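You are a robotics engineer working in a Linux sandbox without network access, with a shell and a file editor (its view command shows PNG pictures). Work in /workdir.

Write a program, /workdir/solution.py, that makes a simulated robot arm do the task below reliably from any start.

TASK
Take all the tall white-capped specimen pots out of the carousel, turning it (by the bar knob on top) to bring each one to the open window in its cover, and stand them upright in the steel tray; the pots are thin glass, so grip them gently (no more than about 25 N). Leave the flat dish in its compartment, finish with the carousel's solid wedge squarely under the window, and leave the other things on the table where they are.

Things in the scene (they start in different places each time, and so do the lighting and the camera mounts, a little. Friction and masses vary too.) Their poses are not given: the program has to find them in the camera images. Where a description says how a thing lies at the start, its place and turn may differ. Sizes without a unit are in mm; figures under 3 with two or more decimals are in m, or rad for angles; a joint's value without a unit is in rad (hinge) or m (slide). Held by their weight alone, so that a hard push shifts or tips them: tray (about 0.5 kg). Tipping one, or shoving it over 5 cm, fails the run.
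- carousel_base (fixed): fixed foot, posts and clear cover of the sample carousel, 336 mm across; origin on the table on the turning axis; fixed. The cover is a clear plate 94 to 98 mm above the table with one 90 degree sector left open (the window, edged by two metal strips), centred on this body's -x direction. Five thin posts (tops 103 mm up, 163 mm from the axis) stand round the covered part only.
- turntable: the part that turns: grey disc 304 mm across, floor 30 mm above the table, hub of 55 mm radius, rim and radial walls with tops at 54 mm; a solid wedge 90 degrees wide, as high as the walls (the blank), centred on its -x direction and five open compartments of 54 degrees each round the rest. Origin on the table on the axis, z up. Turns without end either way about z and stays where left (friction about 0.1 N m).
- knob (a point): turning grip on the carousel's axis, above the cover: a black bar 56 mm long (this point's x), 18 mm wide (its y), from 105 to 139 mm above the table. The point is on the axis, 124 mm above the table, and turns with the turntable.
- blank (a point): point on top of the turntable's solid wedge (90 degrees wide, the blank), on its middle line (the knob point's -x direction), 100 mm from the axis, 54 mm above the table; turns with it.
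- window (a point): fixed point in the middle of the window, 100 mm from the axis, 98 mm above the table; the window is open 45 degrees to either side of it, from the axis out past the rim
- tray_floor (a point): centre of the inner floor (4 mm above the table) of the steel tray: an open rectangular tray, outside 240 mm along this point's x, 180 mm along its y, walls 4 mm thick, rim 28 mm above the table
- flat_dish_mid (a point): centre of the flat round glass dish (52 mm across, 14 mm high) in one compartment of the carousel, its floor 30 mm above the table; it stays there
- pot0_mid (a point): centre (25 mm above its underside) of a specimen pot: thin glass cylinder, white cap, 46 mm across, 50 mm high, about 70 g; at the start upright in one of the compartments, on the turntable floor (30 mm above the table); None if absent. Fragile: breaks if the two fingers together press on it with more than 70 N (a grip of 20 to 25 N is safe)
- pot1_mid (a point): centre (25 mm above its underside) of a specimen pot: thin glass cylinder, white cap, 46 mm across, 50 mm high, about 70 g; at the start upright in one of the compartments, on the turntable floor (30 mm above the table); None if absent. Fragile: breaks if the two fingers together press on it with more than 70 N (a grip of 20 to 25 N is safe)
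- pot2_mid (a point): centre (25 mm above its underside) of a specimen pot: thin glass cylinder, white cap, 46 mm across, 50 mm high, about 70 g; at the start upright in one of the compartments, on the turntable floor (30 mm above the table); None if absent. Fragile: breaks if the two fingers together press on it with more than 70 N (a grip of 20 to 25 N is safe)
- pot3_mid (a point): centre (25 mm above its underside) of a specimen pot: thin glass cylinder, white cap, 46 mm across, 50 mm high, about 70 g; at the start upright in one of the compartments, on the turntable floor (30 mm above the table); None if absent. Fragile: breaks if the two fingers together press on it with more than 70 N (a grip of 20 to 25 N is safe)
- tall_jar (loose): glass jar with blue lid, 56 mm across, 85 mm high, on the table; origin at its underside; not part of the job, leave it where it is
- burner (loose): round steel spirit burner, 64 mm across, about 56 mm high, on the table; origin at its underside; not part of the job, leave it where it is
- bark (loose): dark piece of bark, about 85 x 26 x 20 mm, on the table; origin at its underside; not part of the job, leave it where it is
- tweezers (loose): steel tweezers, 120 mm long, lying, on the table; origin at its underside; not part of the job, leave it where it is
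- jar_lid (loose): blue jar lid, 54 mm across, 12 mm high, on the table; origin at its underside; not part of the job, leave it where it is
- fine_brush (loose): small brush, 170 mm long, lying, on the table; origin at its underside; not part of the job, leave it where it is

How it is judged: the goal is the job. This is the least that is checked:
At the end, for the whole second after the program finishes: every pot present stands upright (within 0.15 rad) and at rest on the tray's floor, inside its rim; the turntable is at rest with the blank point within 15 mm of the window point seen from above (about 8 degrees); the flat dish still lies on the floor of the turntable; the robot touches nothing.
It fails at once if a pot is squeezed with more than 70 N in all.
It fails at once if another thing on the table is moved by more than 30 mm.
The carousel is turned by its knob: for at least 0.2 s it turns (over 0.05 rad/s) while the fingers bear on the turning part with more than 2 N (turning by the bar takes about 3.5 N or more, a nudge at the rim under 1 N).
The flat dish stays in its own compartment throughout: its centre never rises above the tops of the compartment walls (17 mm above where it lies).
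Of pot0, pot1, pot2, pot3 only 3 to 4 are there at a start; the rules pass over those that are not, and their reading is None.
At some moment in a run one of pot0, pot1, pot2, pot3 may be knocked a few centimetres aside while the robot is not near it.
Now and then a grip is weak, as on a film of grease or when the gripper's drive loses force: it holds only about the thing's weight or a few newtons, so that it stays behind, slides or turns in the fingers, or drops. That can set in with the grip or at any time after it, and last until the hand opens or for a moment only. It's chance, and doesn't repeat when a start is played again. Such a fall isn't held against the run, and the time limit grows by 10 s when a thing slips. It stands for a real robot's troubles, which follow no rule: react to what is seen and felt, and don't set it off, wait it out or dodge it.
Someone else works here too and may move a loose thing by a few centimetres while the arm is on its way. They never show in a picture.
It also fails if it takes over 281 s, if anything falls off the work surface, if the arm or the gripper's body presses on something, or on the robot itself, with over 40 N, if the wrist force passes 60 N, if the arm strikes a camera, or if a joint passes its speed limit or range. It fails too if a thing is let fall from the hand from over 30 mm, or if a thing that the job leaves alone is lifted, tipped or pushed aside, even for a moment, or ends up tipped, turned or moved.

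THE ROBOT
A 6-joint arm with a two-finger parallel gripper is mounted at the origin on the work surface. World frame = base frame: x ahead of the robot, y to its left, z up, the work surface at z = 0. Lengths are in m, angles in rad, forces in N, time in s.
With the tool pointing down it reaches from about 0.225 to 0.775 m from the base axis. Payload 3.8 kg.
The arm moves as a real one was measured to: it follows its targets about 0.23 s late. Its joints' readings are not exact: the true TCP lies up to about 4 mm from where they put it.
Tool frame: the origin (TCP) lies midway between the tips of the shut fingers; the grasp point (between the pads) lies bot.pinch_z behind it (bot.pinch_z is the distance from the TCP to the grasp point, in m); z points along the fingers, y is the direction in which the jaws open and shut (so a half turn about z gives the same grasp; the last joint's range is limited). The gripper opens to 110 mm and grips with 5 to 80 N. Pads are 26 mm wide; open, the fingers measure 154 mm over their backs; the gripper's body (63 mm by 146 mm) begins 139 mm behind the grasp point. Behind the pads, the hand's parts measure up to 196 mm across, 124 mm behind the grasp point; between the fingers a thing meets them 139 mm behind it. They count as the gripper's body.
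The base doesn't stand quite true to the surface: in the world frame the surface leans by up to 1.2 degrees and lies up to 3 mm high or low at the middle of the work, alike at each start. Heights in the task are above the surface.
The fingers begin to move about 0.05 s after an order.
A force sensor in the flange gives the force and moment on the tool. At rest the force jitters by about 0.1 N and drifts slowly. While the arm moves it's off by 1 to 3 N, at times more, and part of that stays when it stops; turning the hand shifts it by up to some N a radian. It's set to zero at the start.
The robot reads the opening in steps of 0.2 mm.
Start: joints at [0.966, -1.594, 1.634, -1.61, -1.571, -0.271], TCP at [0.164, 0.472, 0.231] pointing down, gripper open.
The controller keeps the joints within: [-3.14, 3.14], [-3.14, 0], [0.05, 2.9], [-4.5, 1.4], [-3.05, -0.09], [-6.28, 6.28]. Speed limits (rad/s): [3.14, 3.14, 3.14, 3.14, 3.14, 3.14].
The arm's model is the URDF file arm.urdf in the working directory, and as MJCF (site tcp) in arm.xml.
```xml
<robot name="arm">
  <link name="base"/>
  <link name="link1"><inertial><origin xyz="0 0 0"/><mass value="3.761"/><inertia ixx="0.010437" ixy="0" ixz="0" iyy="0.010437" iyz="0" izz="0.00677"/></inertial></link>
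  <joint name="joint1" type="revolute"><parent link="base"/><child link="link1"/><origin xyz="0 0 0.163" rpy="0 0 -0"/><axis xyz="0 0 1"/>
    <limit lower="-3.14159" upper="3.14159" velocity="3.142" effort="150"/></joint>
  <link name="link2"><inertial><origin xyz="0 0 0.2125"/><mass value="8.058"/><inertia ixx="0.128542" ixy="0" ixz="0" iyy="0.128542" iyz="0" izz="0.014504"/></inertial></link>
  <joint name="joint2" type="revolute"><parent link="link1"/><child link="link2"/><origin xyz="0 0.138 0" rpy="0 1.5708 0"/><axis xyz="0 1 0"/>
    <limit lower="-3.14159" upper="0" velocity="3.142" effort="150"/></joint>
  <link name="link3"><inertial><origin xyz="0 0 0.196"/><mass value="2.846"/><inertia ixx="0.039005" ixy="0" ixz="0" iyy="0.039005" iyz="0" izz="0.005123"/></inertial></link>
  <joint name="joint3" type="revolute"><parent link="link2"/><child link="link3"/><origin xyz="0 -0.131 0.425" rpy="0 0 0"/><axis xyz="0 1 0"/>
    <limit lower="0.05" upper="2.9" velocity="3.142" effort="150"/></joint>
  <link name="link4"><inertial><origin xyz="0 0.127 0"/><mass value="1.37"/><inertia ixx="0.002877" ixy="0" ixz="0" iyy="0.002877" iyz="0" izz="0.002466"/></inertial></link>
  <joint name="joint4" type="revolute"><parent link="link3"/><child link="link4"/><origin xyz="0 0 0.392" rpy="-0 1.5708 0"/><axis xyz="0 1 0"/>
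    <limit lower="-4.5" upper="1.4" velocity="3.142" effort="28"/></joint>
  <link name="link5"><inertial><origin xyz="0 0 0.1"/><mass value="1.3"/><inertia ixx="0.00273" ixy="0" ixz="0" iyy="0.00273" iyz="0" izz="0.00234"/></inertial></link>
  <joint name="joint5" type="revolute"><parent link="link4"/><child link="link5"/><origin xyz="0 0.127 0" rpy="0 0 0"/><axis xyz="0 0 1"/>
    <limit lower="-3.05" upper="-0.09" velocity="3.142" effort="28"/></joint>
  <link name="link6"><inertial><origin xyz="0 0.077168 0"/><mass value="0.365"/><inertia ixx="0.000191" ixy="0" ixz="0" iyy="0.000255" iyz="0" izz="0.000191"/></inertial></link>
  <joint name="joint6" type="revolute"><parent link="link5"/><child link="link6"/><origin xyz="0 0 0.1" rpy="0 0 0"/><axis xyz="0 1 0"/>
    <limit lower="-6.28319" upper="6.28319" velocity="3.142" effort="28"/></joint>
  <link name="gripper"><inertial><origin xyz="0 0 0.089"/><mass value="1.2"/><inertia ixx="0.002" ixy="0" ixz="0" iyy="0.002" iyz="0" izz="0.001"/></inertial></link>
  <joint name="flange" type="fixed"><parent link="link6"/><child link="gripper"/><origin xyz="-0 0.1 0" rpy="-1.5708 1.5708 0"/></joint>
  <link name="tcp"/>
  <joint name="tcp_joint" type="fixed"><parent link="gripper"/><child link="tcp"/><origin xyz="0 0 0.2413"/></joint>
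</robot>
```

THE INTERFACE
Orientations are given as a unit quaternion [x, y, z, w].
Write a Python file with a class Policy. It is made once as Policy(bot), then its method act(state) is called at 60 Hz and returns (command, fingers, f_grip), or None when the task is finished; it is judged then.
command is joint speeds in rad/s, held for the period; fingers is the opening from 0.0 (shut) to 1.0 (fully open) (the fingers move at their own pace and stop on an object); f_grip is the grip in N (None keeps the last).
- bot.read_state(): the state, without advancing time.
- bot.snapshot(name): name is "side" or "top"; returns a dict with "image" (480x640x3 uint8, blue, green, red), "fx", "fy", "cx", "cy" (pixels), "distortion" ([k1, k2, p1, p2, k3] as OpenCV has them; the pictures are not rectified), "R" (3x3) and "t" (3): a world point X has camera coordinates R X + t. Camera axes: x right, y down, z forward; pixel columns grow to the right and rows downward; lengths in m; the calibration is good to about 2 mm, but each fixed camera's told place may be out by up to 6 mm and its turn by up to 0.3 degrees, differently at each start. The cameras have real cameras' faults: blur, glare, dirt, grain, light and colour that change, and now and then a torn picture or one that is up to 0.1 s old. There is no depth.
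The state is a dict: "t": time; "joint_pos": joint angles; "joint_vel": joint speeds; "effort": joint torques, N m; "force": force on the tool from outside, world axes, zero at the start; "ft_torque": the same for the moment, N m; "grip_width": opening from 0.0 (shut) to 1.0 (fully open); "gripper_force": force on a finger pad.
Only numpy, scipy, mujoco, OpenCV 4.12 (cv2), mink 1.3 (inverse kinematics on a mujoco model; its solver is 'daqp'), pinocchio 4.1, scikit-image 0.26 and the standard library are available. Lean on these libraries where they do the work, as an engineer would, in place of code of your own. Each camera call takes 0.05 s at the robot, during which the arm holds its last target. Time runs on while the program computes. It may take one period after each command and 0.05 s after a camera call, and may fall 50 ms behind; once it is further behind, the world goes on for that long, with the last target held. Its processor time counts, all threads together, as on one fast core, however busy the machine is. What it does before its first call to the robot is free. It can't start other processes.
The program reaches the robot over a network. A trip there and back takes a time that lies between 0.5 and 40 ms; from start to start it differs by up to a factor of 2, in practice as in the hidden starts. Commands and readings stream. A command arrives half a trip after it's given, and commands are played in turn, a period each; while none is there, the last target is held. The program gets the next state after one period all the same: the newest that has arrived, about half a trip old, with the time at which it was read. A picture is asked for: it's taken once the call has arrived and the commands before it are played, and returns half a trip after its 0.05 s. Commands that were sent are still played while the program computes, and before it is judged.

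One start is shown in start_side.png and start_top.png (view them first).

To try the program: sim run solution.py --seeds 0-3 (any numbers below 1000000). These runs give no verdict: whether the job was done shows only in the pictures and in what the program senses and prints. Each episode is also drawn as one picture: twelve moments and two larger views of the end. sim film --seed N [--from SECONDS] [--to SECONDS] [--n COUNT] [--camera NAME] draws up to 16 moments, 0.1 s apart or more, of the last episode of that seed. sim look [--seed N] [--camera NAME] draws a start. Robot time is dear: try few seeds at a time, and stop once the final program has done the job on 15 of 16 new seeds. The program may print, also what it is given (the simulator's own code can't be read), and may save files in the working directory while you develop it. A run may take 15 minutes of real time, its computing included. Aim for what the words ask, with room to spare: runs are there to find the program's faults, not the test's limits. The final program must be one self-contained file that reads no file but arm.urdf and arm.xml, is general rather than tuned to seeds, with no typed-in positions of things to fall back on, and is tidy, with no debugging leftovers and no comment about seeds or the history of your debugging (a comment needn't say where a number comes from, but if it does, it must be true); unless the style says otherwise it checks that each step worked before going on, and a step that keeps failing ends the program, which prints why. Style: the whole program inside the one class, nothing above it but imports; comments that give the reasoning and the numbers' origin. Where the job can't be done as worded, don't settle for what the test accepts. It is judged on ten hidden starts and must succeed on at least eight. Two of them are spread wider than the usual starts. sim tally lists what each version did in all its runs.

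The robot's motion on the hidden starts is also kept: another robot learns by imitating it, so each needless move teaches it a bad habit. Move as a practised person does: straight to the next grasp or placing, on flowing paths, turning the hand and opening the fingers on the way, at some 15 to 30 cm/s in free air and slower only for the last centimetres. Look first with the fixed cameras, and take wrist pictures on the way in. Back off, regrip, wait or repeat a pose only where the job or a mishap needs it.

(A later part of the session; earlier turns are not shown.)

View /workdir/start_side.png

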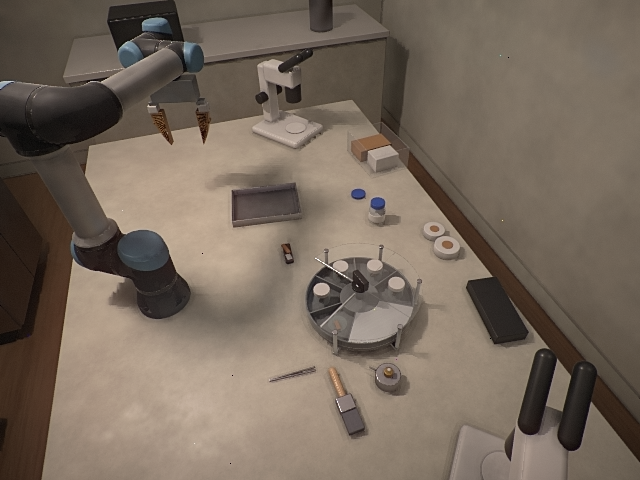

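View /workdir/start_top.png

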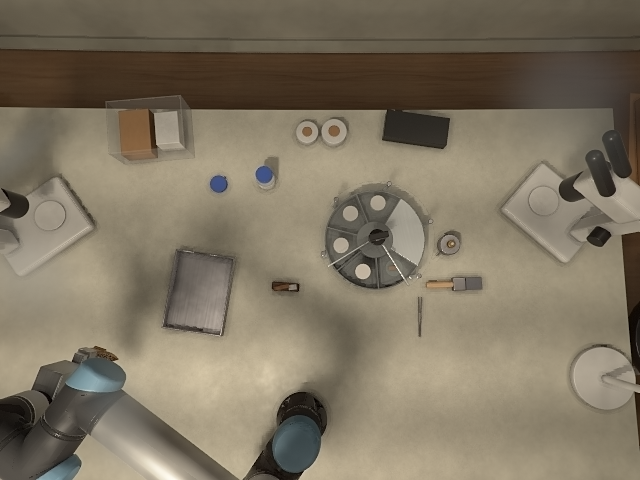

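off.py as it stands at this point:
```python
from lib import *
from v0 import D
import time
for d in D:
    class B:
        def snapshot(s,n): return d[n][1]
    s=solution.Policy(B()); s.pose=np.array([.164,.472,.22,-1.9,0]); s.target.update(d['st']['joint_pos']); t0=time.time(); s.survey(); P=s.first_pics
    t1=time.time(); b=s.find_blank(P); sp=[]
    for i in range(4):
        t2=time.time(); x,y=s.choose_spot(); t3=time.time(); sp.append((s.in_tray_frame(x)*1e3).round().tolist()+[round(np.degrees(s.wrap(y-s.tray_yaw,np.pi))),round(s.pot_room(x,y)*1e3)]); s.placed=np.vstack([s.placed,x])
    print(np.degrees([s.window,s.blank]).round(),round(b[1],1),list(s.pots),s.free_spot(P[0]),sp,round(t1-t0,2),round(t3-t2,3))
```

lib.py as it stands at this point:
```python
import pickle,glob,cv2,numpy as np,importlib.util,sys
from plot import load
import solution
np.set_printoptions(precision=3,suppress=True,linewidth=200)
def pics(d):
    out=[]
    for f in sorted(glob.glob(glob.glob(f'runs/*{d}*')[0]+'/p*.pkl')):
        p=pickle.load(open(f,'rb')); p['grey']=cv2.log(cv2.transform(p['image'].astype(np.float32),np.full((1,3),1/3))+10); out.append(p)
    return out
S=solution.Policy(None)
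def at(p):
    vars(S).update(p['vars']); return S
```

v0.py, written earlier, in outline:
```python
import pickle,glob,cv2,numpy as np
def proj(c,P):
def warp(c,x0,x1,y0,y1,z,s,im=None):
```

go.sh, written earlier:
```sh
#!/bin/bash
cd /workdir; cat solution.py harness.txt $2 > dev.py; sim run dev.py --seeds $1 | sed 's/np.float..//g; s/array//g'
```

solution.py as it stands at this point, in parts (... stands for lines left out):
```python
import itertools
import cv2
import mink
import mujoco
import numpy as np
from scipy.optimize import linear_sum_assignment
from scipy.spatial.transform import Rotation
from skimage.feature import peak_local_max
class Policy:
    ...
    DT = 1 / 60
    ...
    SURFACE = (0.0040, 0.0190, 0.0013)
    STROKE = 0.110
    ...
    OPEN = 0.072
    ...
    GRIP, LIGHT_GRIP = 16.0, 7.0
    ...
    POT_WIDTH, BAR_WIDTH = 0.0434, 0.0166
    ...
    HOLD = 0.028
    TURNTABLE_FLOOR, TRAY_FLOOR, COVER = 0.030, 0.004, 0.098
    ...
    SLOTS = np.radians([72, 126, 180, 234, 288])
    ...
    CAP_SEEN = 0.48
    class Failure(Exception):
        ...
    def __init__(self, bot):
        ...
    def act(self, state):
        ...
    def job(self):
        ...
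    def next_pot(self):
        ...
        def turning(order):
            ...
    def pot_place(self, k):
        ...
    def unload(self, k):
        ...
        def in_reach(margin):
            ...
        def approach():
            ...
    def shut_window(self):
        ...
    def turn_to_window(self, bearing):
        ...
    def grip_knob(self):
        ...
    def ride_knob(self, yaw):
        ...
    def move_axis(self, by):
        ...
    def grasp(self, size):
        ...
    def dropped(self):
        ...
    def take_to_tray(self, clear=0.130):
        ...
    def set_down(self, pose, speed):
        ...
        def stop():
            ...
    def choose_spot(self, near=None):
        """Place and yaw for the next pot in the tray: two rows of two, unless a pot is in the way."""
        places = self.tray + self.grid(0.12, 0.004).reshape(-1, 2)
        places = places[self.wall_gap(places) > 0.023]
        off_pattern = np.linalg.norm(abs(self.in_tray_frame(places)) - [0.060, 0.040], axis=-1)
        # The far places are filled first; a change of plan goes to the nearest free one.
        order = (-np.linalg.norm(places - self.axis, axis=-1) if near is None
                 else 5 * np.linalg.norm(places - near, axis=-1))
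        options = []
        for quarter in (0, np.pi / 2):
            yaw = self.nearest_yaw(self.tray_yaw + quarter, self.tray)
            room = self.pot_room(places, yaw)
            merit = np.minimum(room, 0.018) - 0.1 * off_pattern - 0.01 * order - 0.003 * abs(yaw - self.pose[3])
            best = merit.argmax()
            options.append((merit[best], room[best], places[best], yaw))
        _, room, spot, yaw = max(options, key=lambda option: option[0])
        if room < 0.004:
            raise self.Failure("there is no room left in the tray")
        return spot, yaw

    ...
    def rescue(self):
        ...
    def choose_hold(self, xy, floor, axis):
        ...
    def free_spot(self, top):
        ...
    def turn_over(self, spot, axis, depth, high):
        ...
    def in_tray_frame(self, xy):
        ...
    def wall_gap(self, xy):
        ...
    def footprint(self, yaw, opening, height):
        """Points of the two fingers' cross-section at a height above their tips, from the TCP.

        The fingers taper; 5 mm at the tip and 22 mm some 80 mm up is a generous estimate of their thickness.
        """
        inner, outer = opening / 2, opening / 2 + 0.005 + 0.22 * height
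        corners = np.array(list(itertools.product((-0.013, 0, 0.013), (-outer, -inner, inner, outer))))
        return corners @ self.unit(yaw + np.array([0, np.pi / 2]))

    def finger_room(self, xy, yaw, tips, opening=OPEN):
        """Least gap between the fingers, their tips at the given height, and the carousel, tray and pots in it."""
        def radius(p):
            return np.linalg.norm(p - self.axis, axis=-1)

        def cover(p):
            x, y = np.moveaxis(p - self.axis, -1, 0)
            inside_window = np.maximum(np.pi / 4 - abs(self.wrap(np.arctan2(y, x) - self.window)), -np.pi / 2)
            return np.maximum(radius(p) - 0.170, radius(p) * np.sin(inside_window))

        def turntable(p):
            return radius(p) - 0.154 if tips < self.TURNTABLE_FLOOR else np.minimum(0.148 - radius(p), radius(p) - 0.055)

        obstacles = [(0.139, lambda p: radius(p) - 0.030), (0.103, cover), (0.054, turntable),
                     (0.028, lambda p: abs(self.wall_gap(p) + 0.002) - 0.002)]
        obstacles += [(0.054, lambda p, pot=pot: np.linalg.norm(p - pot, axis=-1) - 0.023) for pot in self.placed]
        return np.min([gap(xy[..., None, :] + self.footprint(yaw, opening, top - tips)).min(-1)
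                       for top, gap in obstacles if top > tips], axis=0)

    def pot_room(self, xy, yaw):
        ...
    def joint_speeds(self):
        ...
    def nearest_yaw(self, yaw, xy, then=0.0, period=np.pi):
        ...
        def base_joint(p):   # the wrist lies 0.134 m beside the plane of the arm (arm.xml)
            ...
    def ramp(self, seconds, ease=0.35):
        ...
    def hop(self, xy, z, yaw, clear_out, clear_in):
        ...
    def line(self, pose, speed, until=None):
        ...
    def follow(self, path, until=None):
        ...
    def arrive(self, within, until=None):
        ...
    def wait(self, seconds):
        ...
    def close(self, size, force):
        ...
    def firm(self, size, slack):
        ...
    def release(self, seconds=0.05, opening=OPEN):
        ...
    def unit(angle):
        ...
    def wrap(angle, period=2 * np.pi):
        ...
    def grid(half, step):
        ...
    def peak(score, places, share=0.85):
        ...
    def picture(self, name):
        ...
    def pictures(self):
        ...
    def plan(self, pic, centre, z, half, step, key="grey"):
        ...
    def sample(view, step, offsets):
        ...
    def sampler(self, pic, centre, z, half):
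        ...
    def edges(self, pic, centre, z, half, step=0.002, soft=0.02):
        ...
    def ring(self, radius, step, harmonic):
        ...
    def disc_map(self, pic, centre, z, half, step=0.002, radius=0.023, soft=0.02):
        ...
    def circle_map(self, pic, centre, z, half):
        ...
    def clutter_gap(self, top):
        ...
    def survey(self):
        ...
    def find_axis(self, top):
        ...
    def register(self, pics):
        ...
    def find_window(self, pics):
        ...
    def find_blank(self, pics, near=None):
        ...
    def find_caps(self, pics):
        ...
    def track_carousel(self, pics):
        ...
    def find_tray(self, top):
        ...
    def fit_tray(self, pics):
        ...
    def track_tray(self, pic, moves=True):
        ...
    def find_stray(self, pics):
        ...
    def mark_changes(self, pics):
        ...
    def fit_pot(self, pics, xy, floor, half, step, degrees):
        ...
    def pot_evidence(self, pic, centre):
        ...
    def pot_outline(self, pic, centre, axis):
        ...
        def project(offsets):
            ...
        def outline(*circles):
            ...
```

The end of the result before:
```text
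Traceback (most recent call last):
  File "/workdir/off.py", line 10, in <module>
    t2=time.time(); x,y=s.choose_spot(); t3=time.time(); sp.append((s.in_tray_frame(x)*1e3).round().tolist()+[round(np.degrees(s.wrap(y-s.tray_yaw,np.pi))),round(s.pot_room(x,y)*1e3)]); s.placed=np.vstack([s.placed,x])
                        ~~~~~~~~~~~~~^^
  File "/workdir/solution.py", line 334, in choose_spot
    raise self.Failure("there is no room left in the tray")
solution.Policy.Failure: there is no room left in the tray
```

```bash
cd /workdir; python3 - <<'E'
s=open('solution.py').read()
i=s.index("        def turntable(p):"); j=s.index("        obstacles = [(0.139")
s=s[:i]+s[j:]
s=s.replace("(0.054, turntable),","(0.054, lambda p: radius(p) - 0.154),")
open('solution.py','w').write(s)
E
python3 off.py
cat > ik.py <<'E'
from lib import *
import mujoco
from v0 import D
for b in(-66,-30,45,66):
  for r in (.35,.43):
   for sign in(1,-1):
    s=solution.Policy(None); s.target.update(D[0]['st']['joint_pos']); s.pose=np.array([.164,.472,.22,-1.905,0]); sp=r*s.unit(np.radians(b)); o=np.radians(b)
    y=s.nearest_yaw(o+(sign<0)*np.pi,sp,period=2*np.pi); mx=0
    for p in s.hop(sp,.11,y,.165,.125): s.pose=p; mx=max(mx,abs(s.joint_speeds()).max())
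    for _ in s.line(np.r_[sp,.03,y,sign*1.134],.15): mx=max(mx,abs(s.joint_speeds()).max())
    d=s.target.data; print(b,r,sign,s.target.q,round(mx,2),d.xpos[3:8,2],d.site_xpos[0],d.site_xmat[0][[2,5,8]])
E
python3 ik.py
```

```text
[206. 173.] 4.6 [0, 3, 4] [0.177 0.347] [[60.0, 38.0, 90, 25], [-63.0, 39.0, 90, 24], [-60.0, -38.0, 90, 25], [59.0, -38.0, 90, 25]] 0.39 0.029
[152. 234.] 5.4 [0, 2, 4] [0.234 0.361] [[-61.0, 38.0, -90, 25], [59.0, 42.0, -90, 21], [-59.0, -42.0, -90, 21], [61.0, -38.0, -90, 25]] 0.45 0.029
[156. 358.] 6.1 [0, 1, 2, 4] [0.253 0.348] [[-60.0, 40.0, -90, 23], [60.0, 40.0, -90, 23], [-60.0, -40.0, -90, 23], [60.0, -40.0, -90, 23]] 0.25 0.029
[184.  65.] 4.9 [0, 1, 2, 3] [0.253 0.348] [[59.0, -39.0, -90, 24], [-58.0, -42.0, -90, 21], [59.0, 38.0, -90, 25], [-59.0, 39.0, -90, 24]] 0.35 0.025
[167.   5.] 5.4 [0, 2, 3] [0.215 0.372] [[59.0, 39.0, -90, 24], [-61.0, 39.0, -90, 24], [61.0, -39.0, -90, 24], [-59.0, -39.0, -90, 24]] 0.28 0.024
[157.  40.] 5.3 [1, 2, 3, 4] [0.271 0.334] [[60.0, 40.0, -90, 23], [-60.0, 40.0, -90, 23], [60.0, -40.0, -90, 23], [-60.0, -40.0, -90, 23]] 0.26 0.024
[174. 112.] 5.7 [2, 3, 4] [0.253 0.348] [[59.0, 42.0, 90, 21], [-61.0, 41.0, 90, 22], [61.0, -41.0, 90, 22], [-59.0, -42.0, 90, 21]] 0.3 0.027
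[165. 278.] 5.9 [0, 2, 3, 4] [0.253 0.348] [[61.0, -42.0, -90, 21], [-60.0, -39.0, -90, 24], [60.0, 39.0, -90, 24], [-60.0, 38.0, -90, 25]] 0.25 0.02
[197. 151.] 5.5 [0, 2, 3] [0.159 0.312] [[-62.0, 40.0, 90, 23], [61.0, 42.0, 90, 21], [-61.0, -42.0, 90, 21], [62.0, -40.0, 90, 23]] 0.23 0.025
[195. 344.] 3.9 [0, 1, 2, 3] [0.234 0.361] [[59.0, -42.0, -90, 21], [-61.0, -41.0, -90, 22], [61.0, 41.0, -90, 22], [-59.0, 42.0, -90, 21]] 0.26 0.024
[160. 281.] 5.1 [0, 1, 3, 4] [0.234 0.361] [[62.0, -40.0, -90, 23], [-61.0, -42.0, -90, 21], [61.0, 42.0, -90, 21], [-62.0, 40.0, -90, 23]] 0.25 0.022
[166. 349.] 5.5 [0, 1, 2, 4] [0.234 0.361] [[61.0, 42.0, 90, 21], [-62.0, 40.0, 90, 23], [62.0, -40.0, 90, 23], [-61.0, -42.0, 90, 21]] 0.28 0.023
[163.  25.] 5.1 [0, 2, 3, 4] [0.159 0.312] [[60.0, -40.0, -90, 23], [62.0, 39.0, -90, 24], [-60.0, -42.0, -90, 21], [-60.0, 40.0, -90, 23]] 0.22 0.021
[154.  22.] 4.4 [1, 2, 3] [0.288 0.32 ] [[62.0, 40.0, -90, 23], [-59.0, 40.0, -90, 23], [59.0, -40.0, -90, 23], [-62.0, -40.0, -90, 23]] 0.22 0.023
[200. 277.] 5.8 [0, 1, 2, 4] [0.159 0.312] [[-61.0, 42.0, 90, 21], [62.0, 40.0, 90, 23], [-62.0, -40.0, 90, 23], [61.0, -42.0, 90, 21]] 0.22 0.021
[155. 100.] 4.0 [1, 3, 4] [0.195 0.338] [[59.0, -42.0, -90, 21], [61.0, 41.0, -90, 22], [-61.0, -41.0, -90, 22], [-59.0, 42.0, -90, 21]] 0.22 0.022
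[172. 297.] 5.7 [0, 3, 4] [0.253 0.348] [[59.0, 40.0, -90, 23], [-58.0, 40.0, -90, 23], [58.0, -40.0, -90, 23], [-59.0, -40.0, -90, 23]] 0.23 0.023
[172. 212.] 5.4 [0, 1, 2, 3] [ 0.159 -0.312] [[-59.0, 42.0, 90, 21], [61.0, 38.0, 90, 25], [-61.0, -38.0, 90, 25], [59.0, -42.0, 90, 21]] 0.23 0.02
[182. 354.] 6.2 [0, 1, 2] [0.253 0.348] [[59.0, 39.0, 90, 24], [-58.0, 42.0, 90, 21], [-59.0, -39.0, 90, 24], [59.0, -38.0, 90, 25]] 0.25 0.021
[157. 183.] 5.4 [0, 1, 3, 4] [0.234 0.361] [[59.0, 39.0, -90, 24], [-61.0, 41.0, -90, 22], [61.0, -41.0, -90, 22], [-59.0, -39.0, -90, 24]] 0.31 0.035
[157.  19.] 4.8 [0, 1, 4] [0.253 0.348] [[61.0, -42.0, -90, 21], [-59.0, -41.0, -90, 22], [59.0, 41.0, -90, 22], [-60.0, 38.0, -90, 25]] 0.33 0.03
[156. 168.] 5.2 [0, 2, 4] [0.253 0.348] [[59.0, 42.0, -90, 21], [-61.0, 38.0, -90, 25], [61.0, -38.0, -90, 25], [-59.0, -42.0, -90, 21]] 0.25 0.024
[188. 308.] 6.2 [0, 2, 3, 4] [0.159 0.312] [[59.0, -39.0, -90, 24], [-61.0, -41.0, -90, 22], [61.0, 41.0, -90, 22], [-59.0, 39.0, -90, 24]] 0.27 0.021
[158.  58.] 4.5 [0, 2, 3] [ 0.191 -0.294] [[62.0, -40.0, -90, 23], [60.0, 38.0, -90, 25], [-60.0, -38.0, -90, 25], [-62.0, 40.0, -90, 23]] 0.23 0.022
-66 0.35 1 [-1.359 -0.839  1.443 -1.033 -1.755 -3.237] 2.6 [0.479 0.256 0.256 0.165 0.124] [ 0.142 -0.32   0.026] [-0.367  0.836 -0.409]
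-66 0.35 -1 [-1.359 -0.839  1.443 -1.033 -1.755 -0.096] 2.6 [0.479 0.256 0.256 0.165 0.124] [ 0.142 -0.32   0.026] [-0.367  0.836 -0.409]
-66 0.43 1 [-1.336 -0.663  1.111 -0.875 -1.734 -3.228] 2.41 [0.425 0.255 0.255 0.164 0.123] [ 0.175 -0.393  0.025] [-0.367  0.836 -0.409]
-66 0.43 -1 [-1.336 -0.663  1.111 -0.875 -1.734 -0.086] 2.16 [0.425 0.255 0.255 0.164 0.123] [ 0.175 -0.393  0.025] [-0.367  0.836 -0.409]
-30 0.35 1 [-0.733 -0.852  1.449 -1.036 -1.753 -3.247] 1.9 [0.483 0.262 0.262 0.172 0.13 ] [ 0.303 -0.176  0.029] [-0.783  0.461 -0.417]
-30 0.35 -1 [-0.733 -0.852  1.449 -1.036 -1.753 -0.105] 1.9 [0.483 0.262 0.262 0.172 0.13 ] [ 0.303 -0.176  0.029] [-0.783  0.461 -0.417]
-30 0.43 1 [-0.71  -0.677  1.118 -0.878 -1.732 -3.237] 1.9 [0.429 0.262 0.262 0.171 0.129] [ 0.372 -0.216  0.029] [-0.783  0.461 -0.417]
-30 0.43 -1 [-0.71  -0.677  1.118 -0.878 -1.732 -0.095] 1.9 [0.429 0.262 0.262 0.171 0.129] [ 0.372 -0.216  0.029] [-0.783  0.461 -0.417]
45 0.35 1 [ 0.577 -0.882  1.462 -1.042 -1.753 -3.243] 2.26 [0.491 0.276 0.276 0.186 0.143] [0.247 0.247 0.037] [-0.639 -0.633 -0.438]
45 0.35 -1 [ 0.577 -0.882  1.462 -1.042 -1.753 -0.102] 1.9 [0.491 0.276 0.276 0.186 0.143] [0.247 0.247 0.037] [-0.639 -0.633 -0.438]
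45 0.43 1 [ 0.6   -0.708  1.135 -0.886 -1.733 -3.233] 2.15 [0.439 0.277 0.277 0.188 0.144] [0.304 0.303 0.038] [-0.639 -0.633 -0.438]
45 0.43 -1 [ 0.6   -0.708  1.135 -0.886 -1.733 -0.092] 1.9 [0.439 0.277 0.277 0.188 0.144] [0.304 0.303 0.038] [-0.639 -0.633 -0.438]
66 0.35 1 [ 0.945 -0.885  1.464 -1.043 -1.755 -3.237] 1.96 [0.492 0.278 0.278 0.188 0.144] [0.142 0.319 0.038] [-0.367 -0.82  -0.44 ]
66 0.35 -1 [ 0.945 -0.885  1.464 -1.043 -1.755 -0.096] 1.9 [0.492 0.278 0.278 0.188 0.144] [0.142 0.319 0.038] [-0.367 -0.82  -0.44 ]
66 0.43 1 [ 0.968 -0.712  1.137 -0.887 -1.734 -3.227] 1.89 [0.441 0.279 0.279 0.19  0.146] [0.175 0.392 0.039] [-0.367 -0.82  -0.44 ]
66 0.43 -1 [ 0.968 -0.712  1.137 -0.887 -1.734 -0.085] 1.9 [0.441 0.279 0.279 0.19  0.146] [0.175 0.392 0.039] [-0.367 -0.82  -0.44 ]
```

```bash
cd /workdir; python3 - <<'E'
s=open('solution.py').read()
old=s[s.index('        """Points of the two fingers'):s.index("        return corners @")]
s=s.replace(old,'''        """Points, from the TCP, of what the fingers sweep in closing on a pot, at a height above their tips.

        The fingers taper; 5 mm at the tip and 22 mm some 80 mm up is a generous estimate of their thickness.
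        """
        across = np.linspace(0.026, opening / 2 + 0.005 + 0.22 * height, 4)
        points = np.array(list(itertools.product((-0.013, 0, 0.013), np.r_[across, -across])))
''').replace("return corners @","return points @").replace("abs(self.wall_gap(p) + 0.002) - 0.002)]","abs(self.wall_gap(p) + 0.002) - 0.003)]")
s=s.replace("places = self.tray + self.grid(0.12, 0.004)","places = self.tray + self.grid(0.12, 0.005)")
open('solution.py','w').write(s)
E
./go.sh 17-20 > o3.txt; cut -c1-220 o3.txt;  ./go.sh 21-24 drop.txt > o4.txt; grep -vE "^    (tray|car) " o4.txt | cut -c1-220
```

```text
seed 17: ran (53.19 s, 0.07 s of it while the program computed)
  peaks (forces smoothed over 0.04 s; joint_speed as a share of its limit): {'wrist_N': 14.61, 'joint_speed': 0.55}; upsets: ['pot2 knocked at 41.4 s']
  printed:
    DIR runs/r17576280_1603
    SURVEY [ 0.5845 -0.1185] {'top': ([-0.0013,  0.0024]), 'side': ([ 0.0031, -0.0056])} [172. 212.] [0, 1, 2, 3] [0.3968 0.3536] 2
    car 6.4 1 0.0 [1 0 1 1 0] [0, 1, 2, 3] 124.3
    tray 8.7 top [0. 0.] [] []
    tray 11.3 side [0. 0.] [] []
    car 12.4 2 -1.3 [1 1 1 0 0] [0, 1, 2] 123.0
    car 17.8 1 0.0 [0 1 1 0 1] [0, 1, 2] 179.1
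    tray 19.9 top [0. 0.] [0.] [0.43]
    tray 22.5 side [0. 0.] [3.] [0.53]
    car 23.5 2 -1.1 [1 1 0 0 0] [0, 1] 178.0
    car 28.8 1 0.0 [1 1 0 0 0] [0, 1] -126.3
    tray 31.1 top [0. 0.] [2. 2.] [0.43 0.45]
    tray 33.5 side [0. 0.] [6. 2.] [0.37 0.55]
    car 34.5 2 -0.7 [1 0 0 0 0] [0] -127.0
    car 39.7 1 0.0 [1 0 0 0 0] [0] -74.4
    tray 42.4 top [0. 0.] [ 6. 55.  1.] [0.4  0.47 0.35]
    tray 44.7 side [0. 0.] [3. 2. 2.] [0.53 0.47 0.75]
    car 45.7 2 -0.6 [0 0 0 0 0] [] -75.0
    car 51.0 1 0.0 [0 0 0 0 0] [] 0.0
    tray 51.9 top [0. 0.] [3. 2. 2. 4.] [0.41 0.49 0.36 0.33]
    tray 51.9 side [0. 0.] [0. 0. 0. 0.] [0.52 0.59 0.75 0.82]
    Done: 4 pots stand in the tray and the wedge is under the window.
seed 18: ran (51.9 s)
  peaks (forces smoothed over 0.04 s; joint_speed as a share of its limit): {'wrist_N': 14.12, 'joint_speed': 0.57}; upsets: ['pot1 knocked at 9.7 s', 'tray was moved 35 mm at 9.9 s']
  printed:
    DIR runs/r17576473_1607
    SURVEY [ 0.5258 -0.0621] {'top': ([ 0.0001, -0.0019]), 'side': ([-0.0002,  0.0045])} [157. 183.] [0, 1, 3, 4] [0.5211 0.3604] 2
    car 5.6 1 0.0 [1 1 0 1 1] [0, 1, 3, 4] 73.3
    tray 8.1 top [0. 0.] [] []
    tray 10.5 side [31. 16.] [] []
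    car 11.5 2 -0.3 [1 1 0 1 0] [0, 1, 3] 73.0
    car 16.5 1 0.0 [1 0 0 1 0] [0, 1, 3] 116.4
    tray 18.8 top [0. 0.] [3.] [0.69]
    tray 21.1 side [0. 0.] [6.] [0.62]
    car 22.2 2 -0.4 [1 1 0 0 0] [0, 1] 116.0
    car 28.1 1 0.0 [1 1 0 0 0] [0, 1] -129.8
    tray 30.4 top [0. 0.] [6. 3.] [0.71 0.73]
    tray 32.5 side [0. 0.] [8. 7.] [0.75 0.52]
    car 33.5 2 -1.2 [1 0 0 0 0] [0] -131.0
    car 38.4 1 0.0 [1 0 0 0 0] [0] -73.7
    tray 41.2 top [0. 0.] [8. 7. 4.] [0.71 0.74 0.76]
    tray 43.5 side [0. 0.] [8. 6. 8.] [0.75 0.64 0.7 ]
    car 44.5 2 -1.3 [0 0 0 0 0] [] -75.0
    car 49.7 1 0.0 [0 0 0 0 0] [] 0.0
    tray 50.6 top [0. 0.] [8. 6. 8. 3.] [0.69 0.72 0.72 0.68]
    tray 50.6 side [0. 0.] [0. 0. 0. 0.] [0.41 0.   0.   0.35]
    Done: 4 pots stand in the tray and the wedge is under the window.
seed 19: ran (39.98 s, 0.08 s of it while the program computed)
  peaks (forces smoothed over 0.04 s; joint_speed as a share of its limit): {'wrist_N': 15.26, 'joint_speed': 0.58}; upsets: ['pot2 knocked at 12.7 s']
  printed:
    DIR runs/r17575990_1605
    SURVEY [0.5202 0.0262] {'top': ([0.0004, 0.0012]), 'side': ([-0.0008, -0.0027])} [156. 168.] [0, 2, 4] [0.5933 0.3105] 2
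    car 5.7 1 0.0 [1 0 0 0 1] [0, 2, 4] 73.0
    tray 8.1 top [0. 0.] [] []
    tray 10.2 side [0. 0.] [] []
    car 11.3 2 -0.0 [1 0 1 0 0] [0, 2] 73.0
    car 16.7 1 0.0 [1 0 1 0 0] [0, 2] -178.9
    tray 18.9 top [0. 0.] [3.] [0.77]
    tray 20.8 side [0. 0.] [2.] [0.62]
    car 21.8 2 -0.1 [1 0 0 0 0] [0] -179.0
    car 27.4 1 0.0 [1 0 0 0 0] [0] -58.5
    tray 30.2 top [0. 0.] [2. 4.] [0.77 0.81]
    tray 32.1 side [0. 0.] [0. 2.] [0.   0.63]
    car 33.2 2 -0.5 [0 0 0 0 0] [] -59.0
    car 37.7 1 0.0 [0 0 0 0 0] [] 0.0
    tray 38.6 top [0. 0.] [0. 2. 4.] [0.77 0.75 0.75]
    tray 38.6 side [0. 0.] [0. 0. 0.] [0.   0.65 0.75]
    Done: 3 pots stand in the tray and the wedge is under the window.
seed 20: ran (41.82 s, 0.05 s of it while the program computed)
  peaks (forces smoothed over 0.04 s; joint_speed as a share of its limit): {'wrist_N': 17.45, 'joint_speed': 0.6}; upsets: ['tray was moved 26 mm at 6.4 s']
  printed:
    DIR runs/r17576311_1604
    SURVEY [ 0.5772 -0.2417] {'top': ([0.    , 0.0005]), 'side': ([-0.0001, -0.0011])} [182. 354.] [0, 1, 2] [0.4914 0.267 ] 2
    car 3.1 1 0.0 [1 0 1 0 0] [0, 1, 2] 172.0
    tray 4.5 top [0. 0.] [] []
    tray 7.1 side [-22.  15.] [] []
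    car 8.2 2 0.0 [1 1 0 0 0] [0, 1] 172.0
    car 13.9 1 0.0 [1 1 0 0 0] [0, 1] -123.9
    tray 16.2 top [0. 0.] [6.] [0.71]
    tray 19.1 side [0. 0.] [4.] [0.65]
    car 20.1 2 -1.1 [1 0 0 0 0] [0] -125.0
    car 25.5 1 0.0 [1 0 0 0 0] [0] -74.5
    tray 28.0 top [0. 0.] [4. 4.] [0.7 0.8]
    The grip gave way in lifting; setting the pot back to grip it again.
    tray 29.5 top [0. 0.] [0. 0.] [0.71 0.79]
    tray 32.1 side [0. 0.] [ 4. 16.] [0.66 0.52]
    car 34.1 2 -0.5 [0 0 0 0 0] [] -75.0
    car 39.6 1 0.0 [0 0 0 0 0] [] 0.0
    tray 40.5 top [0. 0.] [ 4. 16.  4.] [0.65 0.75 0.76]
    tray 40.5 side [0. 0.] [0. 0. 0.] [0. 0. 0.]
    Done: 3 pots stand in the tray and the wedge is under the window.
seed 17 drawn, picture: /workdir/pics/film_48_17.png
seed 18 drawn, picture: /workdir/pics/film_48_18.png
seed 19 drawn, picture: /workdir/pics/film_48_19.png
seed 20 drawn, picture: /workdir/pics/film_48_20.png
4 run
seed 21: ran (62.89 s, 2.1 s of it while the program computed)
  peaks (forces smoothed over 0.04 s; joint_speed as a share of its limit): {'wrist_N': 18.11, 'joint_speed': 0.56}; upsets: ['pot0 knocked at 44.1 s']
  printed:
    DIR runs/r17693371_7830
    SURVEY [ 0.5345 -0.135 ] {'top': ([0.0029, 0.0035]), 'side': ([-0.0067, -0.0083])} [157.  19.] [0, 1, 4] [0.5812 0.3788] 2
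    STAGED DROP 5.9333 [0.4954 0.222  0.1504]
    A pot slipped from the fingers; looking for it.
    STRAY 8.3 ((0.6334444387913907), ([0.4888, 0.2129]), (0.0), ([-0.3746, -0.9272,  0.    ]))
    HOLD [(1.186823891356144), 0.009, 0.0724, 0.0434]
    SPOT [0.2527 0.3479]
    STRAY 23.9 ((0.47435530564102685), ([0.2608, 0.3589]), (0.0), ([0., 0., 1.]))
    HOLD [(1.3089969389957472), 0.028, 0.0724, 0.0434]
    Done: 3 pots stand in the tray and the wedge is under the window.
seed 22: ran (63.8 s, 7.66 s of it while the program computed)
  peaks (forces smoothed over 0.04 s; joint_speed as a share of its limit): {'wrist_N': 13.83, 'joint_speed': 0.68}
  printed:
    DIR runs/r17693243_7832
    SURVEY [ 0.5683 -0.2415] {'top': ([ 0.0003, -0.0008]), 'side': ([-0.0007,  0.002 ])} [188. 308.] [0, 2, 3, 4] [0.4917 0.362 ] 2
    STAGED DROP 9.6 [ 0.4678 -0.1749  0.1488]
    A pot slipped from the fingers; looking for it.
    STRAY 12.7 None
    STRAY 14.8 ((0.457683566565922), ([0.4262, 0.1133]), (0.0), ([1., 0., 0.]))
    HOLD [(-1.5707963267948961), 0.028, 0.077, 0.048]
    SPOT [0.1589 0.3119]
    STRAY 22.9 ((0.5707171177094217), ([0.4102, 0.0523]), (0.0), ([-0.9397,  0.342 ,  0.    ]))
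    HOLD [(-1.9198621771937616), 0.028, 0.077, 0.048]
    SPOT [0.1589 0.3119]
    STRAY 34.1 ((0.5998206934513346), ([0.1602, 0.3133]), (0.0), ([-0.8829,  0.4695,  0.    ]))
    HOLD [(-0.4886921905584116), 0.009, 0.0724, 0.0434]
    SPOT [ 0.175  -0.3031]
    STRAY 52.2 ((0.46077237620684663), ([0.4262, 0.1133]), (0.0), ([1., 0., 0.]))
    HOLD [(-1.5707963267948961), 0.028, 0.077, 0.048]
    SPOT [0.1589 0.3119]
    STRAY 59.5 None
    STRAY 61.4 None
    Stopped: a dropped pot could not be found or brought back.
seed 23: ran (28.87 s, 10.62 s of it while the program computed)
  peaks (forces smoothed over 0.04 s; joint_speed as a share of its limit): {'wrist_N': 16.21, 'joint_speed': 0.55}; upsets: ['tray was moved 27 mm at 1.2 s']
  printed:
    DIR runs/r17693134_7836
    SURVEY [ 0.5538 -0.0591] {'top': ([0.0026, 0.0002]), 'side': ([-0.0062, -0.0004])} [158.  58.] [0, 2, 3] [0.4335 0.3359] 2
    STAGED DROP 9.2917 [0.4471 0.1318 0.1498]
    A pot slipped from the fingers; looking for it.
    STRAY 11.5 None
    STRAY 13.9 None
    STRAY 16.2 None
    STRAY 18.7 None
    STRAY 21.2 None
    STRAY 23.5 None
    STRAY 25.5 None
    Stopped: a dropped pot could not be found or brought back.
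seed 24: ran (28.58 s, 9.1 s of it while the program computed)
  peaks (forces smoothed over 0.04 s; joint_speed as a share of its limit): {'wrist_N': 14.82, 'joint_speed': 0.34}; upsets: ['tray was moved 35 mm at 9.8 s']
  printed:
    DIR runs/r17693468_7835
    SURVEY [ 0.5625 -0.2023] {'top': ([-0.0009,  0.0052]), 'side': ([ 0.0021, -0.0122])} [180.  33.] [0, 2, 4] [0.6058 0.233 ] 2
    STAGED DROP 10.075 [0.5268 0.0952 0.1501]
    A pot slipped from the fingers; looking for it.
    STRAY 12.7 None
    STRAY 15.0 None
    STRAY 17.1 None
    STRAY 19.2 None
    STRAY 21.1 None
    STRAY 23.2 None
    STRAY 25.5 None
    Stopped: a dropped pot could not be found or brought back.
seed 21 drawn, picture: /workdir/pics/film_52_21.png
seed 22 drawn, picture: /workdir/pics/film_52_22.png
seed 23 drawn, picture: /workdir/pics/film_52_23.png
seed 24 drawn, picture: /workdir/pics/film_52_24.png
4 run
```

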